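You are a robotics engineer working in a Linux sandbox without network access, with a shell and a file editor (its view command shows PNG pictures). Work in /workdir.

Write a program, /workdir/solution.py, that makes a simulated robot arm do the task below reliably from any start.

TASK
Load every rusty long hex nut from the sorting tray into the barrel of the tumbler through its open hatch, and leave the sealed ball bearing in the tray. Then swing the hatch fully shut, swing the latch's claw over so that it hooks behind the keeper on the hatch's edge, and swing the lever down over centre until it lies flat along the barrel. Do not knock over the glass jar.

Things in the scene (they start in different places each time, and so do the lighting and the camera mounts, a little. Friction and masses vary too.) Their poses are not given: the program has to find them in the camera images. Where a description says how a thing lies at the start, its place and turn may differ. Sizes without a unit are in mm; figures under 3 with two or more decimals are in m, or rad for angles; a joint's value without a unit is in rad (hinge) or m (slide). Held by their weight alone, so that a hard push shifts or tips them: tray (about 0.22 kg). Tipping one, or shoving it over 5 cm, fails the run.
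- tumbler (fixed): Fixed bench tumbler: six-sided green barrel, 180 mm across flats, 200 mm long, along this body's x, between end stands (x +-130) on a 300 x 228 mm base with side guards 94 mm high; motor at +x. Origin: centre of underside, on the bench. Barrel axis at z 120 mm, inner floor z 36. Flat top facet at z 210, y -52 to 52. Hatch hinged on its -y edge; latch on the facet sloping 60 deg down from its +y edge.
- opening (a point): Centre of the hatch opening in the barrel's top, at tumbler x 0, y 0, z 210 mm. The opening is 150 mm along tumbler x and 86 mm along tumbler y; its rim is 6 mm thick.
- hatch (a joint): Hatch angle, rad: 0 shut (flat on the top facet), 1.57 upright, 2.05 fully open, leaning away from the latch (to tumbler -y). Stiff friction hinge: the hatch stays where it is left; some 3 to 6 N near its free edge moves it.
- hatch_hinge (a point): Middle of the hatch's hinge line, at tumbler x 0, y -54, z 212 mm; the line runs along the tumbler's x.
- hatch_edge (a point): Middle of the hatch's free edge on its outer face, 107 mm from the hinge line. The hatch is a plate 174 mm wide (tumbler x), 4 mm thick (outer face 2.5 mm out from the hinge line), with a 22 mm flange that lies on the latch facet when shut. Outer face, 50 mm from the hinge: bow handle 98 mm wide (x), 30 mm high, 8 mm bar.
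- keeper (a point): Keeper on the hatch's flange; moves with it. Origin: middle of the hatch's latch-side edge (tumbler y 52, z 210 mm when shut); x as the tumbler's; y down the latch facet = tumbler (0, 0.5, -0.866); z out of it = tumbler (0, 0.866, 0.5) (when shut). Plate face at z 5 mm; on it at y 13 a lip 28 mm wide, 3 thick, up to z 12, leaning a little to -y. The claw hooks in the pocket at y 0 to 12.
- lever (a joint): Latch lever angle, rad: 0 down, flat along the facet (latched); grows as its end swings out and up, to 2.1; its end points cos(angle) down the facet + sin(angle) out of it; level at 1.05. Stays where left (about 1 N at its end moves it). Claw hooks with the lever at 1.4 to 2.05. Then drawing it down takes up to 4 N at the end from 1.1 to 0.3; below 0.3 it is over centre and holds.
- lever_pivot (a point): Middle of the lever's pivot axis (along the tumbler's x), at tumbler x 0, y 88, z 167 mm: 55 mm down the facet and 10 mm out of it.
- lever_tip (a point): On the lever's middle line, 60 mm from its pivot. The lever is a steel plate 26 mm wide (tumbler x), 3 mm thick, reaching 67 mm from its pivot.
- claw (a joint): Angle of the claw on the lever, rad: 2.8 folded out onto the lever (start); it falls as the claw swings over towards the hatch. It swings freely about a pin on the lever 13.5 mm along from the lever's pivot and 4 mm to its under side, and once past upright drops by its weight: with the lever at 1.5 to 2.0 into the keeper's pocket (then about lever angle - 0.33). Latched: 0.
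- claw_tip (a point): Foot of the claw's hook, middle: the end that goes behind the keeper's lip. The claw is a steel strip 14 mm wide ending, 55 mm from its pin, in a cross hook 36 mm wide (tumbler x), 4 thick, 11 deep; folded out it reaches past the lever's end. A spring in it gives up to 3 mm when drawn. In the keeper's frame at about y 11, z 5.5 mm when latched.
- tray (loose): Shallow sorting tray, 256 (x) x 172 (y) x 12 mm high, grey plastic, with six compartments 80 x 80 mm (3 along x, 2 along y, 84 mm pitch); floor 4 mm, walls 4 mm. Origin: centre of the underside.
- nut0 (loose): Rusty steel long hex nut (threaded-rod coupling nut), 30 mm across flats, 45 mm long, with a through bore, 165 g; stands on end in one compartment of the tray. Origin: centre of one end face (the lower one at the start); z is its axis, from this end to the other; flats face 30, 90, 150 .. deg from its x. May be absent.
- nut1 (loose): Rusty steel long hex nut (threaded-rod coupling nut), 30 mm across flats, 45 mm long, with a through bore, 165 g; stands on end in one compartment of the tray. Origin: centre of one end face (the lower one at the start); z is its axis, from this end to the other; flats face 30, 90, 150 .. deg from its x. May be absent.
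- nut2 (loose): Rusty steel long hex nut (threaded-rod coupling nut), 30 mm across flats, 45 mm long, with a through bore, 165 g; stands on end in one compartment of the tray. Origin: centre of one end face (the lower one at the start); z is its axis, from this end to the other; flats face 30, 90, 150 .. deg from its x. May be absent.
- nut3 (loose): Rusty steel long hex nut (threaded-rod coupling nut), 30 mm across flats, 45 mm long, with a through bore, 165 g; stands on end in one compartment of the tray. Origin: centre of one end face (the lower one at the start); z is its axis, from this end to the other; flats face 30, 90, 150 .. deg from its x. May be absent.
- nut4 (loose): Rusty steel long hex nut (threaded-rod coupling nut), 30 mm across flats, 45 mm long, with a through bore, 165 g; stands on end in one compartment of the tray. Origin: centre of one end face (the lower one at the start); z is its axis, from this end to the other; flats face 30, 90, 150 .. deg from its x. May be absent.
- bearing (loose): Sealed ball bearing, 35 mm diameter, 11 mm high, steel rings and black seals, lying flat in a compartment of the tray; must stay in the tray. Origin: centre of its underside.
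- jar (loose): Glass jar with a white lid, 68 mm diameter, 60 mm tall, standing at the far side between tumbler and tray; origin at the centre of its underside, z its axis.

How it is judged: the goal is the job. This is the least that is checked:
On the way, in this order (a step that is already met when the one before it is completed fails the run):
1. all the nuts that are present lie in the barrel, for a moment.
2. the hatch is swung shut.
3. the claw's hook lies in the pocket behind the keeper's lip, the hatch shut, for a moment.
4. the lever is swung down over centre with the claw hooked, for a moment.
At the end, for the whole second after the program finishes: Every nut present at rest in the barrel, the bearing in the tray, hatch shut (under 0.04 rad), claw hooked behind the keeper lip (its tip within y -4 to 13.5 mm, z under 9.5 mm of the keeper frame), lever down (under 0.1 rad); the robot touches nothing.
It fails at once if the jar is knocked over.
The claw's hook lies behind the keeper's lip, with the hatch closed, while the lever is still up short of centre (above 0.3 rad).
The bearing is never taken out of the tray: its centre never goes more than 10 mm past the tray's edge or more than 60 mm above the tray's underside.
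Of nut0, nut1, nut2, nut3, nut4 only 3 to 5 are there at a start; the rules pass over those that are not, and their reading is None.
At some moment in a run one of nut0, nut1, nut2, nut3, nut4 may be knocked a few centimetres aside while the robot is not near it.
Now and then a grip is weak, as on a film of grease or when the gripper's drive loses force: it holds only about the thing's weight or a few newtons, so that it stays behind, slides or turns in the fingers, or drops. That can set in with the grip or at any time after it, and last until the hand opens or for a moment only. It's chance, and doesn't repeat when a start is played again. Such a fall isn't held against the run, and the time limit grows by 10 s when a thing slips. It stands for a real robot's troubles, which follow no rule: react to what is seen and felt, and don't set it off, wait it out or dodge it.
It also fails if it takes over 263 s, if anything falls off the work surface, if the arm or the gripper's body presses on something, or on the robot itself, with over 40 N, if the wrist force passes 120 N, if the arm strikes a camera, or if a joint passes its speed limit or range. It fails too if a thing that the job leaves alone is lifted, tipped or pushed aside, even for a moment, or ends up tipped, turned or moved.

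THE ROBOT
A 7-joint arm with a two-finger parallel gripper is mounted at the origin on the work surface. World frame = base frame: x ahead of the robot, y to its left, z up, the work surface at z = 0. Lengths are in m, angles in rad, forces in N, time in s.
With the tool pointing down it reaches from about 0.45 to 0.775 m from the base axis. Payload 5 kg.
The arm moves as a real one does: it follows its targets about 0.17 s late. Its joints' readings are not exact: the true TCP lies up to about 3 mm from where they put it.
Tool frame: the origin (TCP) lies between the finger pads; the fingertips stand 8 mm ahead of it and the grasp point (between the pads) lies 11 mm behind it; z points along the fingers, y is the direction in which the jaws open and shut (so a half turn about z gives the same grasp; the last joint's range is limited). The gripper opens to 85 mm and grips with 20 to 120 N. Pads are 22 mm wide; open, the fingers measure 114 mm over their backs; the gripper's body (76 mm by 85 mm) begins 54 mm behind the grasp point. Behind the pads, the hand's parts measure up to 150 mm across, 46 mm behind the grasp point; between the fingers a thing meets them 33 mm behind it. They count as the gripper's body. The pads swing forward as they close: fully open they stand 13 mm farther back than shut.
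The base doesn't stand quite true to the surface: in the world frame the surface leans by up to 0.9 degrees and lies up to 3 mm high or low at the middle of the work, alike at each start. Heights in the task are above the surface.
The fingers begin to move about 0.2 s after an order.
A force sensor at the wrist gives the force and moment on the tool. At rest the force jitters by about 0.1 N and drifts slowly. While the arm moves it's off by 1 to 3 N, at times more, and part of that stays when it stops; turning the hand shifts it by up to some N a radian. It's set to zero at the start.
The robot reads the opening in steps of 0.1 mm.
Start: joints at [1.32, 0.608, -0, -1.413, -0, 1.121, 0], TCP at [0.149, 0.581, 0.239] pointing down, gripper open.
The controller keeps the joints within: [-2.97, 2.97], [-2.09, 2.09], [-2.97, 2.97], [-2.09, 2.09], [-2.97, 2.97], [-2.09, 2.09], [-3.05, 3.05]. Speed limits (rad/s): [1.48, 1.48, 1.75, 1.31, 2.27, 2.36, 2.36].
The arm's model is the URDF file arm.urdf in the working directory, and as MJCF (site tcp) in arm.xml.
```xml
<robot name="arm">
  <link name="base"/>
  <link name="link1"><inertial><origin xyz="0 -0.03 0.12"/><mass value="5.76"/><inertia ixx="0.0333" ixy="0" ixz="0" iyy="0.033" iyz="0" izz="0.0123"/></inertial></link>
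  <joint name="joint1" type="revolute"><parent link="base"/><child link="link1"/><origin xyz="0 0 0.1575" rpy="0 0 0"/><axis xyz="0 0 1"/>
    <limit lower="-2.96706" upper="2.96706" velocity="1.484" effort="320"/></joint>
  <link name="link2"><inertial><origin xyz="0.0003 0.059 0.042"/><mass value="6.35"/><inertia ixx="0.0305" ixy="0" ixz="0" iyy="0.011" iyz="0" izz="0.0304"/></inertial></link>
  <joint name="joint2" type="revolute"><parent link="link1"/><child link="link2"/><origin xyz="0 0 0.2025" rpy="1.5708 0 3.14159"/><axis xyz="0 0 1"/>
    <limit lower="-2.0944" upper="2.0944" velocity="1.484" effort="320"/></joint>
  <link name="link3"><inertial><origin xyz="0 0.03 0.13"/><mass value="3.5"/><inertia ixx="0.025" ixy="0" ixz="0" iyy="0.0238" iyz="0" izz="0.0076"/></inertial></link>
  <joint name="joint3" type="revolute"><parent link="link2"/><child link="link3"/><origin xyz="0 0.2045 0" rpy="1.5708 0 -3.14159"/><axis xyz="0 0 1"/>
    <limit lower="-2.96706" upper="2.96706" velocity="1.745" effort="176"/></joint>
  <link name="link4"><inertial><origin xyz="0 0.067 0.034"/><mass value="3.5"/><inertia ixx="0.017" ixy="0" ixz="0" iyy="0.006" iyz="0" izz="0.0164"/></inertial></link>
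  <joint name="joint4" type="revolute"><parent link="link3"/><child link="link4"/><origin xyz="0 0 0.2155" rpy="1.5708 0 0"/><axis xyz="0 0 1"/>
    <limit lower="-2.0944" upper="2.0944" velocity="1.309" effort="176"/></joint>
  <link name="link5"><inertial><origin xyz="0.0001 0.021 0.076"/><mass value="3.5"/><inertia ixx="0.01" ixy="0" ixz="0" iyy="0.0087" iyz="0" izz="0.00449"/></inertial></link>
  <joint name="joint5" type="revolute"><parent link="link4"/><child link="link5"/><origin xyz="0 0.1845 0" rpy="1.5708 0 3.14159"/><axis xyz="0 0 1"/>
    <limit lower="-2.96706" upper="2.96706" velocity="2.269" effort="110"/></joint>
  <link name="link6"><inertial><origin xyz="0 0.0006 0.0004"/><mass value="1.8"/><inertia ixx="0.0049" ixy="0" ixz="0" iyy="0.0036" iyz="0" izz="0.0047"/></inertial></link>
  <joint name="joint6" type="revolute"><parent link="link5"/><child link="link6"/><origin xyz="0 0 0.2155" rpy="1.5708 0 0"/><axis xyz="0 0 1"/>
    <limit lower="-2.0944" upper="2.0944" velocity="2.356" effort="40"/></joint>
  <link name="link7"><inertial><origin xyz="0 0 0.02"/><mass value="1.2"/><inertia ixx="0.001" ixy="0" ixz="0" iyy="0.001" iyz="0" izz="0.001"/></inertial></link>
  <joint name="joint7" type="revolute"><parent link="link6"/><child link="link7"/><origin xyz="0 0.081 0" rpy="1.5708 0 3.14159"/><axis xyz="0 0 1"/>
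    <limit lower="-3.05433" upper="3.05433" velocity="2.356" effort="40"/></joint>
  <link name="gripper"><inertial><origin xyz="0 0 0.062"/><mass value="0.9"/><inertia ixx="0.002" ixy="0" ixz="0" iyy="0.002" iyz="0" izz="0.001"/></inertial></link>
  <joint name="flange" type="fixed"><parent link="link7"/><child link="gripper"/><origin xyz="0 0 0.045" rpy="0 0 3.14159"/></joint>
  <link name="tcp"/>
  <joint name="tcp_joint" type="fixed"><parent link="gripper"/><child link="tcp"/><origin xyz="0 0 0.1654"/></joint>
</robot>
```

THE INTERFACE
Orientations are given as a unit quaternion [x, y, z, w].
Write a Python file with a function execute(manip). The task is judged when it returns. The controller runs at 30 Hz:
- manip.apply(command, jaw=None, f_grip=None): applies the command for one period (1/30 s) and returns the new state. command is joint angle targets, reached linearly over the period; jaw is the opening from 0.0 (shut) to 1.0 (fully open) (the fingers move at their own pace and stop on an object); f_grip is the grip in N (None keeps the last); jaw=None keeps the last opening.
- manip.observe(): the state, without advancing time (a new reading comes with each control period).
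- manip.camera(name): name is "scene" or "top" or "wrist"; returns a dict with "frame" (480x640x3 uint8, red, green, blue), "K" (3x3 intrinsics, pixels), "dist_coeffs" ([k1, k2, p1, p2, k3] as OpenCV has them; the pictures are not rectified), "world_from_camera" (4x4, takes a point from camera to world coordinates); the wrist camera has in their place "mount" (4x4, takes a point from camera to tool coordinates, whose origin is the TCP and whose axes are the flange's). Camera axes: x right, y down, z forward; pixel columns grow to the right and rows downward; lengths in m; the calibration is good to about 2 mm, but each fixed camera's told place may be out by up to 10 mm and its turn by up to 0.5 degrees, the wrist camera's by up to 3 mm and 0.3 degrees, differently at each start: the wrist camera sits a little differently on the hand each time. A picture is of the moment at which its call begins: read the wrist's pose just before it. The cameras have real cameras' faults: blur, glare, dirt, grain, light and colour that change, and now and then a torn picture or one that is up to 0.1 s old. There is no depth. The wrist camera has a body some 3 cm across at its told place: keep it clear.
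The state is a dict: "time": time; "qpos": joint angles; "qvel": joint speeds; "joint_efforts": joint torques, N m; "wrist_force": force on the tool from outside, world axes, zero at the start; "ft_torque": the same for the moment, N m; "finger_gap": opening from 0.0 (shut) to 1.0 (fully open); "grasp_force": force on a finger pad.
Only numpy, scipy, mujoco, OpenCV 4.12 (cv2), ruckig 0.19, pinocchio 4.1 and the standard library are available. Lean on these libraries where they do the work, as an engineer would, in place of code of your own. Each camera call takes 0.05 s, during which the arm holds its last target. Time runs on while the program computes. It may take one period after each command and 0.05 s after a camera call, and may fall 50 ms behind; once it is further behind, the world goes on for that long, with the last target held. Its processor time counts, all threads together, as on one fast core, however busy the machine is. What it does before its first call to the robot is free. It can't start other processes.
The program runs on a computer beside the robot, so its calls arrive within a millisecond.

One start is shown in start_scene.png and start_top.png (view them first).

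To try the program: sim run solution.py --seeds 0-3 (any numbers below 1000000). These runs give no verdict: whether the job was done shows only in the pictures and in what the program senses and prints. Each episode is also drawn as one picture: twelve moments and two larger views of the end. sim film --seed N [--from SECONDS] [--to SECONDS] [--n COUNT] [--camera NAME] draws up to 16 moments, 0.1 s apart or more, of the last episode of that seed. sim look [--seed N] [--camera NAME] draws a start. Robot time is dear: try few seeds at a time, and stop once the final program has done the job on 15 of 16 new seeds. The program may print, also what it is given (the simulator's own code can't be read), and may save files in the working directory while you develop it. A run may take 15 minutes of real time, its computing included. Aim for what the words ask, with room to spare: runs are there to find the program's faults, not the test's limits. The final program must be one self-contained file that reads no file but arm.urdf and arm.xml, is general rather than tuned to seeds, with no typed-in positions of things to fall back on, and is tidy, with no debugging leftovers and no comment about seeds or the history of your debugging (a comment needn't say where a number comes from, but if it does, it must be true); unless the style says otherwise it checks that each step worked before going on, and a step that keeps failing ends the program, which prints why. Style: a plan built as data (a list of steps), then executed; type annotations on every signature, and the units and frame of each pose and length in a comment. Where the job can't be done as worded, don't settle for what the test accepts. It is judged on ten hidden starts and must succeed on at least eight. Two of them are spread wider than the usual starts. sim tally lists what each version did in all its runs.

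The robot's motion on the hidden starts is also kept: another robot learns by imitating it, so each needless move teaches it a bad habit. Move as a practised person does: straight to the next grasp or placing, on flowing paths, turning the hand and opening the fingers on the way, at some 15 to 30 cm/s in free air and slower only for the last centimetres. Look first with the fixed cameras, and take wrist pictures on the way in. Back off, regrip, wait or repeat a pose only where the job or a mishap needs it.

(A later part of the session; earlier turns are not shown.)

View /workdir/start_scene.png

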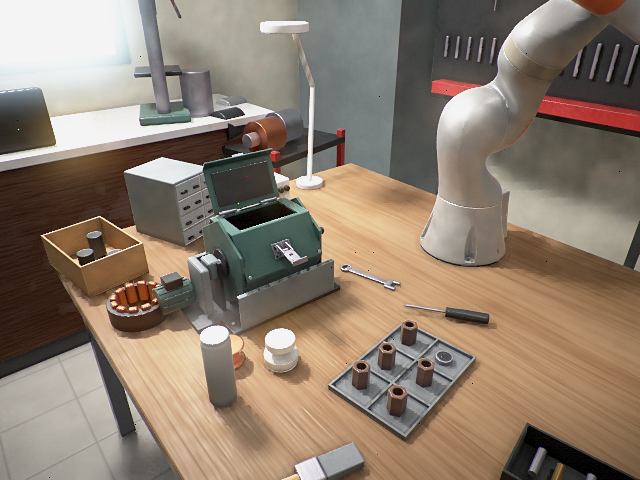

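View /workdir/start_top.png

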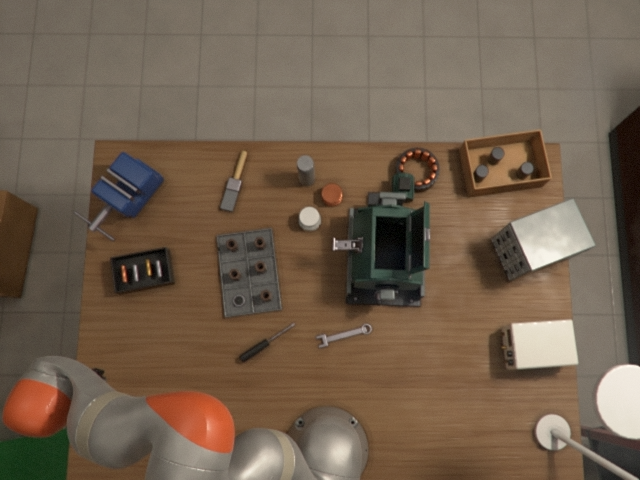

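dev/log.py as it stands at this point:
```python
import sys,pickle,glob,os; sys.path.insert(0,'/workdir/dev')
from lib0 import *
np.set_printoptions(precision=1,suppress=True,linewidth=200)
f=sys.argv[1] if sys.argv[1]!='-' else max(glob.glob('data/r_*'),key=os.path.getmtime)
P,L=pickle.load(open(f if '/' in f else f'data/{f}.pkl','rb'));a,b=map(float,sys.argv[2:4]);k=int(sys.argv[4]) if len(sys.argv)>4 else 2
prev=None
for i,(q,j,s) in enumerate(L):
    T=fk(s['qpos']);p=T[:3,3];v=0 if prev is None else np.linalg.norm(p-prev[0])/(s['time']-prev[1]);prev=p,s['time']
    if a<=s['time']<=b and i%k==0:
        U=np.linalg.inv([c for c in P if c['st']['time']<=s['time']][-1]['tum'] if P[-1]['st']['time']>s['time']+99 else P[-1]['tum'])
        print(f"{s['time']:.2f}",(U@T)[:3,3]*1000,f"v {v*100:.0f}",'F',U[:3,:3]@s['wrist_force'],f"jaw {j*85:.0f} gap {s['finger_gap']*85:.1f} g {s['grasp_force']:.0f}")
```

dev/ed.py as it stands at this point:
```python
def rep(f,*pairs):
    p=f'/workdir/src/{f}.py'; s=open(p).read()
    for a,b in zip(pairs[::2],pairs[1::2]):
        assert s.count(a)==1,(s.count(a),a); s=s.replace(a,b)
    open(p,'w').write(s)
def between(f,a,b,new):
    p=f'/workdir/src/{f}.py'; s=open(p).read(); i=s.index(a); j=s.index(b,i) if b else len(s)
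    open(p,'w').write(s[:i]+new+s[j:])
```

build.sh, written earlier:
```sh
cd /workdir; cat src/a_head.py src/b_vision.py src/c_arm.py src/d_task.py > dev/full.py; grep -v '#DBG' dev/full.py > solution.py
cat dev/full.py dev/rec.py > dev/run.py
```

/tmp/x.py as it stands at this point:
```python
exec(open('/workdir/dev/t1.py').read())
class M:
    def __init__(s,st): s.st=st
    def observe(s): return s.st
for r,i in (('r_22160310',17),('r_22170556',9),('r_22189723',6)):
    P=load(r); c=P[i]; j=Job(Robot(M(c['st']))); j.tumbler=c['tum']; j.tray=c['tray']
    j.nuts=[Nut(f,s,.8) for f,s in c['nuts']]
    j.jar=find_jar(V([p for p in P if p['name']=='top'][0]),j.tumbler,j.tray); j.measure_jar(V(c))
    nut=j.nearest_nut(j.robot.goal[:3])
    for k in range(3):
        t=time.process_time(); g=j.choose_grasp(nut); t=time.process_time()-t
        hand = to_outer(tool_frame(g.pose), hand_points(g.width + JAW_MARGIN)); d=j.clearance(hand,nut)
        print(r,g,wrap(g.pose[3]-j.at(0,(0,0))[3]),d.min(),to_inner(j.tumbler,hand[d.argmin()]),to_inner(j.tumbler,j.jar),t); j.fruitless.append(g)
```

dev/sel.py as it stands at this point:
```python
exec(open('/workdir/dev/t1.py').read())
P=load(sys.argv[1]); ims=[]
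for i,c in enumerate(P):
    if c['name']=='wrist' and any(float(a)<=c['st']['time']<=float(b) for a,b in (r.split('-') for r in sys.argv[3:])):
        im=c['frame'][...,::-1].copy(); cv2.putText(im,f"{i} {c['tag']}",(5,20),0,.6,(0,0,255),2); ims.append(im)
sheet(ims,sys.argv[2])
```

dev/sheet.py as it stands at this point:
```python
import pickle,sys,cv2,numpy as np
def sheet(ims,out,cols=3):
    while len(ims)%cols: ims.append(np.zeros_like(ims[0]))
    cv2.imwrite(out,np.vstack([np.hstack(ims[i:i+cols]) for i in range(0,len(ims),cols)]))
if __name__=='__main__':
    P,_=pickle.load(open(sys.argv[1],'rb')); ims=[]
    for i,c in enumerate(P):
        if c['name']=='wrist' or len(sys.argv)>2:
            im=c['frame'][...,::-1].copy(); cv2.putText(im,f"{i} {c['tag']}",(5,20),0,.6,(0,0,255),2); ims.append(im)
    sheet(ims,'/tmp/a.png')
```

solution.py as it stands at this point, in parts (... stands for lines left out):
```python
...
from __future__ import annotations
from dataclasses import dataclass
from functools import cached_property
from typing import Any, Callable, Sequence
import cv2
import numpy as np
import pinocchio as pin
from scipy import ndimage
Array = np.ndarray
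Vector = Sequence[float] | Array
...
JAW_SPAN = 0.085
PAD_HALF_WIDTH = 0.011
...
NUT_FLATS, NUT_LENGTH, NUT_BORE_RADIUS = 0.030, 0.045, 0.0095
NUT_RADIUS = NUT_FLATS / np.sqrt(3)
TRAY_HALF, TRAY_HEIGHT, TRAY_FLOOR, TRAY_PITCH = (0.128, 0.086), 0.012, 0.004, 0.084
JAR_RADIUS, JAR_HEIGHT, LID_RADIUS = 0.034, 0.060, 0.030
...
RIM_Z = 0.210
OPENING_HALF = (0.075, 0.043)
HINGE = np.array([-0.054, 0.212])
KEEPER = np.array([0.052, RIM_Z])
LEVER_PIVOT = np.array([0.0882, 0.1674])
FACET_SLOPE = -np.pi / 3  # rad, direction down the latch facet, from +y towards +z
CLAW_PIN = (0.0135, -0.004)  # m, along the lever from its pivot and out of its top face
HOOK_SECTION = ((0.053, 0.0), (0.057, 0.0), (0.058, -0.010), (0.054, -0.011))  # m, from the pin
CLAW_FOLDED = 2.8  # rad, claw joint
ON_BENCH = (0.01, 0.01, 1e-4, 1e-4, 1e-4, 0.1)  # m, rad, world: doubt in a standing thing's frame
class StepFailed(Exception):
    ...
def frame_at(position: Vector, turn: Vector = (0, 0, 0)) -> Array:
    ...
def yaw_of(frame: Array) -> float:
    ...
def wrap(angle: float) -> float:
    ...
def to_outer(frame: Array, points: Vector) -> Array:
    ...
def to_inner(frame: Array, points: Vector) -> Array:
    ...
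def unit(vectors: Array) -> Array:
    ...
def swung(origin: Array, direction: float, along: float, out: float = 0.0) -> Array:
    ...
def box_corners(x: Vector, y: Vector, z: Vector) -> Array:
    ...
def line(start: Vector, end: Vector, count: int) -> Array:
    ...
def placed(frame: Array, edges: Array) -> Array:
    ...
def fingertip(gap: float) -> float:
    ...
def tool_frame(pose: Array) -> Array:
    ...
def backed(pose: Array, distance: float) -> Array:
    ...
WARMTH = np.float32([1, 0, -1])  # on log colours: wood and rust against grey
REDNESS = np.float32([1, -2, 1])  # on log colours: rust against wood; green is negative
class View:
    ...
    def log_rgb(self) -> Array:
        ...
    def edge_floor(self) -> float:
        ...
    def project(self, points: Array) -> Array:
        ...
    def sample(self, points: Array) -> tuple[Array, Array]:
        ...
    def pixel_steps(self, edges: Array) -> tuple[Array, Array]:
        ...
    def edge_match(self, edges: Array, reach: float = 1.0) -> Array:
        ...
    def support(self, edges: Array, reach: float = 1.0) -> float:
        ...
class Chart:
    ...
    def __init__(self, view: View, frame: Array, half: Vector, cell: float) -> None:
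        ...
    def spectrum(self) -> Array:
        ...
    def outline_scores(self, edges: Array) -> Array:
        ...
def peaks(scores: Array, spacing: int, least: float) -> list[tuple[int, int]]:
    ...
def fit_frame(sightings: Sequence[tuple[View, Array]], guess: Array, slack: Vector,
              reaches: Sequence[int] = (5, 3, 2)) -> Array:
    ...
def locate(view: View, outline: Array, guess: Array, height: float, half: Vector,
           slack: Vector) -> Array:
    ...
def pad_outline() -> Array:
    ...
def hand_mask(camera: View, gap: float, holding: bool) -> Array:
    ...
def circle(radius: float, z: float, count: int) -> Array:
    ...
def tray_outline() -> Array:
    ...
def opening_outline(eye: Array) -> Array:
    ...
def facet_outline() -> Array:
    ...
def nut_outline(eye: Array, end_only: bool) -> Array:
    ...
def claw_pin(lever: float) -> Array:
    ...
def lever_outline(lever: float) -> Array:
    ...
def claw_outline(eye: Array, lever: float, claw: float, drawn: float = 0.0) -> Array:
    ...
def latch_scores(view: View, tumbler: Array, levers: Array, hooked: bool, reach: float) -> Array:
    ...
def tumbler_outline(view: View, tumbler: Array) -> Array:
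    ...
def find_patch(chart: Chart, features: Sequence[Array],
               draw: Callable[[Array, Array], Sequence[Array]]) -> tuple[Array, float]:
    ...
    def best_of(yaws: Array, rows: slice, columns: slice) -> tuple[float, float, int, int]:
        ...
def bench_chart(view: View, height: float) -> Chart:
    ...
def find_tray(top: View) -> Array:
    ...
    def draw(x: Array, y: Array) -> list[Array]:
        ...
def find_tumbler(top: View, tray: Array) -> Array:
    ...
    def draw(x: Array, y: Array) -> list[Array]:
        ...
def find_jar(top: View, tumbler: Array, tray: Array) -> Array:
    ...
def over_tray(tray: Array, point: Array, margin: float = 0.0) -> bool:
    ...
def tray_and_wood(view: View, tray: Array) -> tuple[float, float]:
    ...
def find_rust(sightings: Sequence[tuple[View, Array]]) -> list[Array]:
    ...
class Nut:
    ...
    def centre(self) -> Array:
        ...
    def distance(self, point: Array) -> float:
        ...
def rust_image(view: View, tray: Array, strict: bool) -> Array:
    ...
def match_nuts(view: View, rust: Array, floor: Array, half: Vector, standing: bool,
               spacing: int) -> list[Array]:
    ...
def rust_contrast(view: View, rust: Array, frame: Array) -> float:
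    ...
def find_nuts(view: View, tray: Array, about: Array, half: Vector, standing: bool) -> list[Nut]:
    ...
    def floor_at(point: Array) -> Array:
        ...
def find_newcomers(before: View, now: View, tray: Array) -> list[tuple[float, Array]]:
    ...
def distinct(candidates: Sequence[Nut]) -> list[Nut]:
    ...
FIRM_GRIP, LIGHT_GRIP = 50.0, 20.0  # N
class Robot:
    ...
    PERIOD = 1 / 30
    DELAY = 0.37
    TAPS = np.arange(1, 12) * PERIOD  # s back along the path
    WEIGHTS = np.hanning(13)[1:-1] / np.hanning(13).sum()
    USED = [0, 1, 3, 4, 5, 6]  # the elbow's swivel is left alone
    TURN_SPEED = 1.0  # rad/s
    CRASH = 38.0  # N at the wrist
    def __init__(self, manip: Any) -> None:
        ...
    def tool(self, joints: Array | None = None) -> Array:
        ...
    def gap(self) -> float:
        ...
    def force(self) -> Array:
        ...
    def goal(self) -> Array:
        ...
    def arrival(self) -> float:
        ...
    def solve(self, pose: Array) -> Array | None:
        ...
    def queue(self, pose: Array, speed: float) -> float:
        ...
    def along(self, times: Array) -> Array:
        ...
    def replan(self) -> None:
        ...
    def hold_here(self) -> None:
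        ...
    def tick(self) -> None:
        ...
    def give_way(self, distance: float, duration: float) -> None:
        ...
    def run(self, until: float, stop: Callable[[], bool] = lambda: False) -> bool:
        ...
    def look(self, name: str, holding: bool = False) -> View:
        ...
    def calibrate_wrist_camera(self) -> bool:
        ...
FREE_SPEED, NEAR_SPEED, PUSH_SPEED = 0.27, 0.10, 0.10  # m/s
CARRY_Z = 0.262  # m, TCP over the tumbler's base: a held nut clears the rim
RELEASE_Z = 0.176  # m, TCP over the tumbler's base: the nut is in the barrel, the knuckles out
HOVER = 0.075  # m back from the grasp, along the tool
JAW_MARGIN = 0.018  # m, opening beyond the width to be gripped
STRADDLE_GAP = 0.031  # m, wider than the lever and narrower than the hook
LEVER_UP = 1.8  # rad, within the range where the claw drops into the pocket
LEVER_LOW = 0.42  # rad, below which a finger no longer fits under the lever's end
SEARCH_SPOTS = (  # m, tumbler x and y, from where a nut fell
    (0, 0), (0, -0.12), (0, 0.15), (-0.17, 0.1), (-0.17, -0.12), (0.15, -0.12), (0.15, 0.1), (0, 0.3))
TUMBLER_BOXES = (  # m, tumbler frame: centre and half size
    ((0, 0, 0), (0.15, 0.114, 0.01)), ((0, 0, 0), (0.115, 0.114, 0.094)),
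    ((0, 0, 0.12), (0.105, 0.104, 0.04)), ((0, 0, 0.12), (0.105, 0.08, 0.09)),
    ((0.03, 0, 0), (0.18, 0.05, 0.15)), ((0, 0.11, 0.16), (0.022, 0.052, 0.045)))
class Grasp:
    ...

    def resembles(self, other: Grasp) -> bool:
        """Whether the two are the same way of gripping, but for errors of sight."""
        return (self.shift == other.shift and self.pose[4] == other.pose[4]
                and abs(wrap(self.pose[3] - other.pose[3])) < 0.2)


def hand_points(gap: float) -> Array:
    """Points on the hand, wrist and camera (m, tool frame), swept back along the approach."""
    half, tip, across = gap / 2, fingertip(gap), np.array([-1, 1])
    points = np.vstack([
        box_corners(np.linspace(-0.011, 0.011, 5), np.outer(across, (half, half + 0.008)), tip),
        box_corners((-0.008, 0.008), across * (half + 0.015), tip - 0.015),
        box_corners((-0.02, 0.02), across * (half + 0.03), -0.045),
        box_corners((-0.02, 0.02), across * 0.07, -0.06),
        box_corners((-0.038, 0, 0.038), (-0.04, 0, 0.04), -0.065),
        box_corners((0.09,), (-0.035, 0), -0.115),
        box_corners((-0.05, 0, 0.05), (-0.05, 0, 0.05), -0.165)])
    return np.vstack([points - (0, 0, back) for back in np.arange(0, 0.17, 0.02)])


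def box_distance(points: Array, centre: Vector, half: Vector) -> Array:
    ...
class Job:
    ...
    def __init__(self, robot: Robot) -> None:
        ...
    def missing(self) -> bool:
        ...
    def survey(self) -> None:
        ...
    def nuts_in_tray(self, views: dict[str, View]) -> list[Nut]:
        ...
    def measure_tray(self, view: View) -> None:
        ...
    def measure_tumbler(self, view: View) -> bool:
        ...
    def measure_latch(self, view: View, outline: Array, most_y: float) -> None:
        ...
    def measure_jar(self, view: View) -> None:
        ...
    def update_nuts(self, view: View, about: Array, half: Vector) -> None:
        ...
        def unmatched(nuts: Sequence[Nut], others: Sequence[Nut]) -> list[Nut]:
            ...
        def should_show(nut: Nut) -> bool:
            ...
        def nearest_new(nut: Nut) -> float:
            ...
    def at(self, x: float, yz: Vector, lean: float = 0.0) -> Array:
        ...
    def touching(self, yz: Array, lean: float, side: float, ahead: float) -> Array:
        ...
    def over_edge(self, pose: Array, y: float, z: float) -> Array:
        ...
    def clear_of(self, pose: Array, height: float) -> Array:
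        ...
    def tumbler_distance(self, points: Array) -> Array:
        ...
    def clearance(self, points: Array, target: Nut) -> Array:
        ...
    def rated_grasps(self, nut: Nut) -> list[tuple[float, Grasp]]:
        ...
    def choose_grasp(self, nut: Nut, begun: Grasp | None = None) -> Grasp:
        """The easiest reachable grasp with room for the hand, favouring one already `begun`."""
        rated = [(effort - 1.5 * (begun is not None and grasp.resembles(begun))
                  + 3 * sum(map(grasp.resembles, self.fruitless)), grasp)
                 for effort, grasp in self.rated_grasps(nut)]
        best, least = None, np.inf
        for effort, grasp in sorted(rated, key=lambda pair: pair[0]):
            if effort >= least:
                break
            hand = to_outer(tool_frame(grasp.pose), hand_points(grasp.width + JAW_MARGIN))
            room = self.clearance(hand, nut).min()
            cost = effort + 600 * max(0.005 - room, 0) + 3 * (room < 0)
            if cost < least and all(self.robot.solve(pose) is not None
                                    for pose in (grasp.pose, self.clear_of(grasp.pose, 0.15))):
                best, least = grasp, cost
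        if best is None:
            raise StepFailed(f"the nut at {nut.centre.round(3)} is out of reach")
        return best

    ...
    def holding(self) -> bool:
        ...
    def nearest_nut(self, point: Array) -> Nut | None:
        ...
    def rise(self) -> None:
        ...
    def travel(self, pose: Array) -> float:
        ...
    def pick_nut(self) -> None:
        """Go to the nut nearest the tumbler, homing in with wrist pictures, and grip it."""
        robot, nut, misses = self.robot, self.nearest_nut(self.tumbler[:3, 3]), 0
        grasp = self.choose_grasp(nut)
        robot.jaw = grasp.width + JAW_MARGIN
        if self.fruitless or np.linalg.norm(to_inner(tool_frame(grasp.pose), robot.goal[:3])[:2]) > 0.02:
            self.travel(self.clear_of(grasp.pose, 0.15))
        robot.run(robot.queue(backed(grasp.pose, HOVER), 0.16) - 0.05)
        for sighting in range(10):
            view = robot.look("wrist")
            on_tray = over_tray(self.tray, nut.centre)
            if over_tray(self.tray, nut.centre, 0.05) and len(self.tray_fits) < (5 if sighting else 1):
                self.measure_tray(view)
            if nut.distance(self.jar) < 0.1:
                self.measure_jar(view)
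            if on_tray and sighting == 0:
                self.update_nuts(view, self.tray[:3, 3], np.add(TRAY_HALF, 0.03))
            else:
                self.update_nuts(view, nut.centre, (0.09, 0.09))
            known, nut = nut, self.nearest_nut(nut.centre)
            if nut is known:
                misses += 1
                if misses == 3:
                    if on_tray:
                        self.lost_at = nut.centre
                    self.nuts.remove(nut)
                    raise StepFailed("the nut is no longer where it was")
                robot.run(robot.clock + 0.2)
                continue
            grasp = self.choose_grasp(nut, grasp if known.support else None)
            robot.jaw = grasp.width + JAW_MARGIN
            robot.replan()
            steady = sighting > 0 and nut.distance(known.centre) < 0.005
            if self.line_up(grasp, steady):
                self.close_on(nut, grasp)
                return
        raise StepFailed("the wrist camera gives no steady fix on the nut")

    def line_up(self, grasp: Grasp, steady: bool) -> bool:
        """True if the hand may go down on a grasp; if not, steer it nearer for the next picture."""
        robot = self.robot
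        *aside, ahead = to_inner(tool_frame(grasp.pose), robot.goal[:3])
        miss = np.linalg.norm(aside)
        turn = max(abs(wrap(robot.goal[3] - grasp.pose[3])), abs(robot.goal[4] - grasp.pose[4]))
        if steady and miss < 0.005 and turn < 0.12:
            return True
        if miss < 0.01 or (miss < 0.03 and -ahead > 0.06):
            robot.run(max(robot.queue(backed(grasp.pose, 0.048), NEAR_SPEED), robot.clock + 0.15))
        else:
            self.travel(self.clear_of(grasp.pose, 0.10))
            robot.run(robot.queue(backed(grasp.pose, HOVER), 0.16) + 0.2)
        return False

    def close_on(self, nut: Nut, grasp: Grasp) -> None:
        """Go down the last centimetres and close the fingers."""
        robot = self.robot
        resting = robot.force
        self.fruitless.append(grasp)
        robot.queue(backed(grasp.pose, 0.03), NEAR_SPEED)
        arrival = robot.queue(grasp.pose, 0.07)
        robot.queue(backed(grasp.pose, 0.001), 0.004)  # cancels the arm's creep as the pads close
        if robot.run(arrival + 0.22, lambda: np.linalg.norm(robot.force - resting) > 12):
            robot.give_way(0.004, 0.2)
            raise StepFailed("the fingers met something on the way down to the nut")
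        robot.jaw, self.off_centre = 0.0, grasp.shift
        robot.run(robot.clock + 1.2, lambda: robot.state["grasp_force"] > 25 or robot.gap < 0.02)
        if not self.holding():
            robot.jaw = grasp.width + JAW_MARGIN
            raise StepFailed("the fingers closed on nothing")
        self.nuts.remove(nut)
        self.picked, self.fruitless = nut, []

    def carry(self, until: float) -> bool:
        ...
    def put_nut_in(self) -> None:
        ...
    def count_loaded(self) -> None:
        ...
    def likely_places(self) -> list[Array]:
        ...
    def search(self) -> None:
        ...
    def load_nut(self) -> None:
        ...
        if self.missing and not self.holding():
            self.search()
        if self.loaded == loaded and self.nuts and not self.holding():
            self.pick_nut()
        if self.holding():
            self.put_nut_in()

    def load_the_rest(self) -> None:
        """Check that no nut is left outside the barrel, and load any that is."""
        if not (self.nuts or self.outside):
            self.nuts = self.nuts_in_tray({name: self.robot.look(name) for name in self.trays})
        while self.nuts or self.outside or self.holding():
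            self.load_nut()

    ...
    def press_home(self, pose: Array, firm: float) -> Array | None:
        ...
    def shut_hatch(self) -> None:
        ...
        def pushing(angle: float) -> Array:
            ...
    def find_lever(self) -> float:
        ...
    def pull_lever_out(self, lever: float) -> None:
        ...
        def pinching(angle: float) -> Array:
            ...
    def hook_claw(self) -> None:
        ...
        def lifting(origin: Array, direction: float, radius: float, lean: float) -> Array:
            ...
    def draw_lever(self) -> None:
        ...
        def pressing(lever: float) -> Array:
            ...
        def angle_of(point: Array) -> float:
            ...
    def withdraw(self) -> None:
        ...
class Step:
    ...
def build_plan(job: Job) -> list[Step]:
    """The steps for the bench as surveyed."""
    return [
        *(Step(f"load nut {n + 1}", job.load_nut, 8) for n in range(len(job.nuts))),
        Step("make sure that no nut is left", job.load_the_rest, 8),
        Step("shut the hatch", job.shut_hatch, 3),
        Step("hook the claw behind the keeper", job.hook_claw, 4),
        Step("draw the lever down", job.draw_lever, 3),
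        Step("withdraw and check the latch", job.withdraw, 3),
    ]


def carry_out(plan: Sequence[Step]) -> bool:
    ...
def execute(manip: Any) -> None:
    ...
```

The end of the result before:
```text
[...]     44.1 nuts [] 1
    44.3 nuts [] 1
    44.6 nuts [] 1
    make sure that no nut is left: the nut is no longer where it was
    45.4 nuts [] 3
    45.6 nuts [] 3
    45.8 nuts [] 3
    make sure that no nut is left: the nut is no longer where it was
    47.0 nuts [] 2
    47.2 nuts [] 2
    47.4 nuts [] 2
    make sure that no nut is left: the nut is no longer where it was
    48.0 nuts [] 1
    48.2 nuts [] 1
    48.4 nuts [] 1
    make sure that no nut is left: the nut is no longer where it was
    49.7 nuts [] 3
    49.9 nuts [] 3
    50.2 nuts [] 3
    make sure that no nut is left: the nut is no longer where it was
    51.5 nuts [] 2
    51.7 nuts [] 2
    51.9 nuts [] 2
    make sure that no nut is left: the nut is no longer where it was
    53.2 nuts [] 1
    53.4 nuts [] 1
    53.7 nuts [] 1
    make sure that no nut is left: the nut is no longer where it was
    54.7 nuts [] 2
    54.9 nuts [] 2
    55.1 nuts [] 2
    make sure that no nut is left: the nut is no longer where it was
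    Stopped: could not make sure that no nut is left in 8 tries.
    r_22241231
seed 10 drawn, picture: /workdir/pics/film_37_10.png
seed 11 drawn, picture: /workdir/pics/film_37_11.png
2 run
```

```bash
cd /workdir && python dev/log.py r_22241231 38.3 39.8 1; cat > /tmp/x.py <<'E'
exec(open('/workdir/dev/t1.py').read())
P=load('r_22241231'); ims=[]
for i,c in enumerate(P):
    t=c['st']['time']
    if i in(1,2) or 37<t<38 or 42<t<44.2 or 44.7<t<45.5:
        im=c['frame'][...,::-1].copy(); cv2.putText(im,f"{i} {c['tag']}",(5,20),0,.6,(0,0,255),2); ims.append(im); print(i,c['name'],t,[f[:3,3] for f,s in c['nuts']],c['tray'][:3,3])
sheet(ims,'/tmp/a.png')
E
python /tmp/x.py
```

View /tmp/a.png

```text
38.33 [  8.6 327.8  51.2] v 9 F [-0.1  0.9 -0.4] jaw 63 gap 63.0 g 0
38.36 [  8.6 327.6  48.3] v 9 F [ 0.1  0.6 -0.3] jaw 63 gap 63.0 g 0
38.39 [  8.5 327.5  45.5] v 8 F [-0.1  1.   0.7] jaw 63 gap 63.0 g 0
38.42 [  8.5 327.4  42.9] v 8 F [-0.8 -1.1 -0.5] jaw 63 gap 63.0 g 0
38.46 [  8.4 327.3  40.3] v 8 F [-1.1 -0.1 -0.7] jaw 63 gap 63.0 g 0
38.49 [  8.4 327.3  37.8] v 8 F [-0.6  0.6 -1.1] jaw 63 gap 63.0 g 0
38.52 [  8.4 327.2  35.3] v 7 F [-0.7  0.7  0.7] jaw 63 gap 63.0 g 0
38.56 [  8.4 327.2  32.9] v 7 F [-0.4  0.6  0.1] jaw 63 gap 63.0 g 0
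38.59 [  8.4 327.2  30.5] v 7 F [-0.2  1.   0.1] jaw 63 gap 63.0 g 0
38.62 [  8.4 327.2  28.2] v 7 F [ 0.4  1.3 -0.1] jaw 63 gap 63.0 g 0
38.66 [  8.4 327.2  25.9] v 7 F [-0.4 -0.2 -0.7] jaw 63 gap 63.0 g 0
38.69 [  8.4 327.2  23.8] v 6 F [-0.6 -0.5 -0.2] jaw 63 gap 63.0 g 0
38.73 [  8.3 327.1  21.9] v 6 F [-1.2 -0.9 -0.6] jaw 0 gap 63.0 g 0
38.76 [  8.3 327.1  20.2] v 5 F [-1.1 -0.2 -0.2] jaw 0 gap 63.0 g 0
38.79 [  8.3 327.1  18.8] v 4 F [-1.   1.1 -0.3] jaw 0 gap 63.0 g 0
38.83 [  8.3 327.1  17.7] v 3 F [-1.3  0.9 -0.1] jaw 0 gap 63.0 g 0
38.86 [  8.2 327.1  16.8] v 2 F [-1.1  0.  -0.3] jaw 0 gap 63.0 g 0
38.89 [  8.3 327.1  16.3] v 2 F [-0.8  0.4 -0.1] jaw 0 gap 63.0 g 0
38.92 [  8.3 327.   15.9] v 1 F [-0.6  0.4 -0.1] jaw 0 gap 59.5 g 0
38.96 [  8.2 327.3  15.9] v 1 F [-9.6  8.7 33.2] jaw 0 gap 54.9 g 17
38.99 [  8.3 328.   16.3] v 2 F [-14.6  11.3  50.4] jaw 0 gap 50.2 g 25
39.02 [  8.4 328.3  16.8] v 2 F [-18.7   4.5  63.5] jaw 0 gap 47.6 g 43
39.06 [  8.3 328.4  17.2] v 1 F [-19.3   5.7  46.7] jaw 0 gap 47.0 g 34
39.09 [  9.2 327.9  18.1] v 4 F [ 6.9 -8.6 20.7] jaw 0 gap 44.0 g 61
39.12 [  9.  327.8  18.4] v 1 F [ 2.8 -1.8  6.5] jaw 0 gap 44.0 g 55
39.16 [  8.4 328.1  18.7] v 2 F [0.7 0.3 1.4] jaw 0 gap 44.0 g 52
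39.19 [  7.9 328.3  19. ] v 2 F [-1.1  1.1 -1.1] jaw 0 gap 44.0 g 51
39.23 [  7.5 328.5  19.2] v 1 F [-0.9  0.7 -1. ] jaw 0 gap 44.0 g 51
39.26 [  7.4 328.5  19.4] v 1 F [-0.7  0.7 -1. ] jaw 0 gap 44.0 g 51
39.29 [  7.3 328.6  19.6] v 1 F [-0.8  0.5 -0.8] jaw 0 gap 44.0 g 51
39.33 [  7.3 328.7  19.7] v 0 F [-0.8  0.7 -0.8] jaw 0 gap 44.0 g 51
39.36 [  7.2 328.7  19.8] v 0 F [-1.1  0.6 -0.9] jaw 0 gap 44.0 g 51
39.39 [  7.2 328.7  19.9] v 0 F [-0.9  0.5 -1.1] jaw 0 gap 44.0 g 51
39.42 [  7.2 328.8  19.9] v 0 F [-1.1  0.4 -1.1] jaw 0 gap 44.0 g 51
39.46 [  7.2 328.8  19.9] v 0 F [-0.9  0.6 -1.1] jaw 0 gap 44.0 g 51
39.49 [  7.2 328.8  20. ] v 0 F [-1.1  0.4 -1.1] jaw 0 gap 44.0 g 51
39.52 [  7.2 328.8  20. ] v 0 F [-0.9  0.5 -1.3] jaw 0 gap 44.0 g 51
39.56 [  7.2 328.8  20.1] v 0 F [-0.8  0.4 -1.5] jaw 0 gap 44.0 g 51
39.59 [  7.1 328.8  20.4] v 1 F [-1.1  0.6 -1.7] jaw 0 gap 44.0 g 51
39.62 [  7.1 328.8  21. ] v 2 F [-1.   0.7 -1.4] jaw 0 gap 44.0 g 51
39.66 [  7.1 328.8  22.2] v 3 F [-1.3  0.2 -1.6] jaw 0 gap 44.0 g 51
39.69 [  7.1 328.8  24. ] v 5 F [-1.6  0.9 -1.9] jaw 0 gap 44.0 g 51
39.73 [  7.1 328.8  26.6] v 8 F [-1.9  0.8 -1.7] jaw 0 gap 44.0 g 51
39.76 [  7.1 328.8  30. ] v 10 F [-2.1  0.6 -3.3] jaw 0 gap 44.0 g 51
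39.79 [  7.2 328.8  34.2] v 12 F [-1.4  0.8 -4. ] jaw 0 gap 44.0 g 51
1 top 0.05 [] [0. 0. 0.]
2 scene 0.1 [] [0. 0. 0.]
24 wrist 37.325 [array([0.615, 0.137, 0.018])] [ 0.522  0.136 -0.   ]
25 wrist 37.7833 [array([0.613, 0.128, 0.015])] [ 0.523  0.144 -0.004]
26 wrist 44.125 [array([0.612, 0.127, 0.014])] [ 0.523  0.144 -0.004]
31 wrist 45.375 [array([0.418, 0.062, 0.027]), array([0.41 , 0.122, 0.027]), array([0.638, 0.092, 0.027])] [0.519 0.145 0.   ]
```

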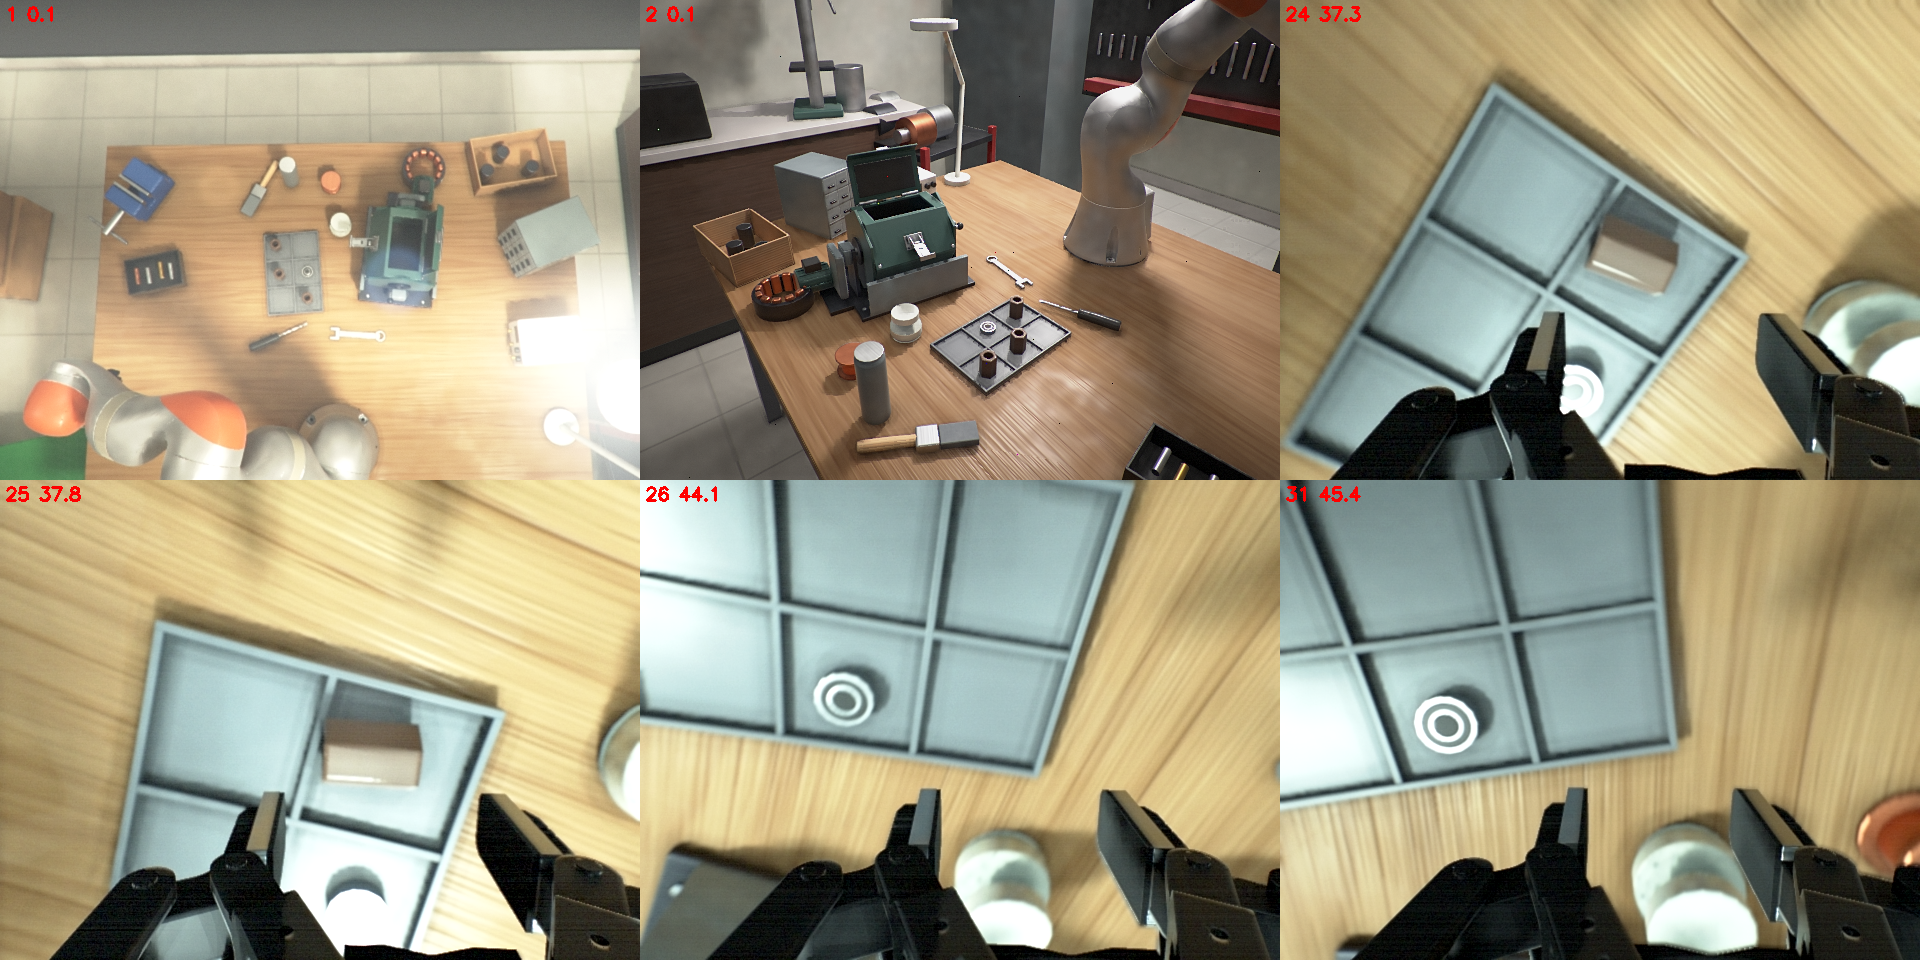

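```bash
cd /workdir && python - <<'E'
import sys; sys.path.insert(0,'dev')
from ed import *
between('d_task','def hand_points(','        box_corners((-0.008, 0.008), across','''def hand_points(width: float) -> Array:
    """Points (m, tool frame) that the hand and camera pass on the way to gripping `width` (m)."""
    half, tip, across = (width + JAW_MARGIN) / 2, fingertip(width), np.array([-1, 1])
    points = np.vstack([
        box_corners(np.linspace(-1, 1, 5) * PAD_HALF_WIDTH,
                    np.outer(across, (width / 2, half, half + 0.008)), tip),
''')
rep('d_task','hand_points(grasp.width + JAW_MARGIN))','hand_points(grasp.width))',
'''        robot.jaw, self.off_centre = 0.0, grasp.shift
''','''        robot.jaw, self.picked, self.off_centre = 0.0, nut, grasp.shift
''','''        self.nuts.remove(nut)
        self.picked, self.fruitless = nut, []
''','','''        robot = self.robot
        self.rise()
        across, y, _''','''        robot = self.robot
        self.nuts, self.fruitless = [nut for nut in self.nuts if nut is not self.picked], []
        self.rise()
        across, y, _''')
between('d_task','    def load_the_rest(','        while self.nuts or','''    def look_for_leftovers(self) -> None:
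        """Check with the fixed cameras that no nut is left in the tray, which may have shifted."""
        if self.nuts:
            return
        views = {name: self.robot.look(name) for name in self.trays}
        self.trays = {name: fit_frame([(view, tray_outline())], self.trays[name], ON_BENCH)
                      for name, view in views.items()}
        self.nuts = self.nuts_in_tray(views)

    def load_the_rest(self) -> None:
        """Load any nut that is still outside the barrel."""
''')
rep('d_task','''        Step("make sure that no nut is left", job.load_the_rest, 8),''','''        Step("look for nuts left in the tray", job.look_for_leftovers, 1),
        Step("load any nut that is left", job.load_the_rest, 8),''')
E
sh dev/build.sh; cat > /tmp/x.py <<'E'
exec(open('/workdir/dev/t1.py').read())
class M:
    def __init__(s,st): s.st=st
    def observe(s): return s.st
for f in sorted(glob.glob('data/r_*')):
    P=load(f[5:-4]); F=[c for c in P if c['name']!='wrist']
    tops=[i for i,c in enumerate(F) if c['name']=='top']
    if len(tops)<2: continue
    top,scene=V(F[0]),V(F[1])
    tray = fit_frame([(top, tray_outline())], find_tray(top), ON_BENCH, (2, 2))
    trays = {"top": tray, "scene": locate(scene, tray_outline(), tray, TRAY_HEIGHT, TRAY_HALF, ON_BENCH)}
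    i=tops[-1]; vs={c['name']:V(c) for c in F[i:i+2]}
    t=time.process_time()
    new={n:fit_frame([(v,tray_outline())],trays[n],ON_BENCH) for n,v in vs.items()};t=time.process_time()-t
    print(f,F[i]['tag'],[((new[n]-trays[n])[:2,3]*1000).round(1) for n in vs],len(find_rust([(v,trays[n]) for n,v in vs.items()])),len(find_rust([(v,new[n]) for n,v in vs.items()])),round(t,3))
for r,i in (('r_22241231',25),('r_22170556',9),('r_22189723',6)):
    P=load(r); c=P[i]; j=Job(Robot(M(c['st']))); j.tumbler=c['tum']; j.tray=c['tray']
    j.nuts=[Nut(f,s,.8) for f,s in c['nuts']]
    j.jar=find_jar(V([p for p in P if p['name']=='top'][0]),j.tumbler,j.tray)
    nut=j.nearest_nut(j.robot.goal[:3])
    for k in range(2):
        t=time.process_time(); g=j.choose_grasp(nut); t=time.process_time()-t
        hand = to_outer(tool_frame(g.pose), hand_points(g.width)); d=j.clearance(hand,nut)
        print(r,g,d.min(),t); j.fruitless.append(g)
E
python /tmp/x.py
```

```text
data/r_21929885.pkl 37.0 [array([1.4, 0.5]), array([ 0.1, -0. ])] 0 0 0.041
data/r_21971554.pkl 21.1 [array([ 0.5, -0.3]), array([-0.1,  0. ])] 0 0 0.035
data/r_21976236.pkl 32.6 [array([-4.6, -0.7]), array([-0.1,  0.8])] 0 0 0.041
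data/r_21990026.pkl 20.9 [array([ 1.9, -0.6]), array([ 0., -0.])] 0 0 0.044
data/r_22008074.pkl 21.4 [array([ 1.3, -0.3]), array([-0.1,  0.4])] 0 0 0.039
data/r_22008566.pkl 20.9 [array([ 3.6, -1. ]), array([0.1, 0.4])] 0 0 0.044
data/r_22010605.pkl 27.2 [array([-0.3, -1.7]), array([-0.3,  0.1])] 0 0 0.044
data/r_22011061.pkl 31.6 [array([3.3, 1.7]), array([-0.9,  0.7])] 0 0 0.035
data/r_22044220.pkl 47.9 [array([ 0.2, -2.7]), array([ 0.6, -0.8])] 0 0 0.039
data/r_22117224.pkl 60.6 [array([1.2, 2.4]), array([-0. ,  3.4])] 0 0 0.036
data/r_22160310.pkl 22.1 [array([-3.5, -0.1]), array([-0.2,  2. ])] 2 2 0.041
data/r_22170556.pkl 41.6 [array([ 7.4, -3.5]), array([ 2.2, -2.9])] 0 0 0.031
data/r_22189723.pkl 32.0 [array([-1.6, -0.5]), array([-0.2,  0.9])] 0 0 0.033
data/r_22241231.pkl 53.7 [array([-1.3,  1.9]), array([-0.6,  8.2])] 2 2 0.036
data/r_22243495.pkl 54.7 [array([-1.2,  2. ]), array([-1. ,  2.5])] 0 0 0.034
r_22241231 Grasp(pose=array([0.613, 0.128, 0.016, 1.909, 0.25 ]), width=np.float64(0.034641016151377546), shift=0) 0.0028387890374494216 0.05837516100000073
r_22241231 Grasp(pose=array([0.613, 0.128, 0.018, 1.909, 0.5  ]), width=np.float64(0.034641016151377546), shift=0) 0.003640433361560594 0.08523709299999993
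r_22170556 Grasp(pose=array([0.541, 0.015, 0.014, 1.17 , 0.25 ]), width=np.float64(0.040641016151377544), shift=-0.013) 0.0075423270319856335 0.08223653299999967
r_22170556 Grasp(pose=array([0.541, 0.015, 0.016, 1.17 , 0.5  ]), width=np.float64(0.040641016151377544), shift=-0.013) 0.011635106913205859 0.11872041800000055
r_22189723 Grasp(pose=array([0.573, 0.113, 0.027, 1.219, 0.   ]), width=0.03, shift=0.0) 0.00928074201714281 0.006793044000000137
r_22189723 Grasp(pose=array([0.573, 0.113, 0.027, 2.266, 0.   ]), width=0.03, shift=0.0) 0.009287303666033142 0.006452664000001107
```

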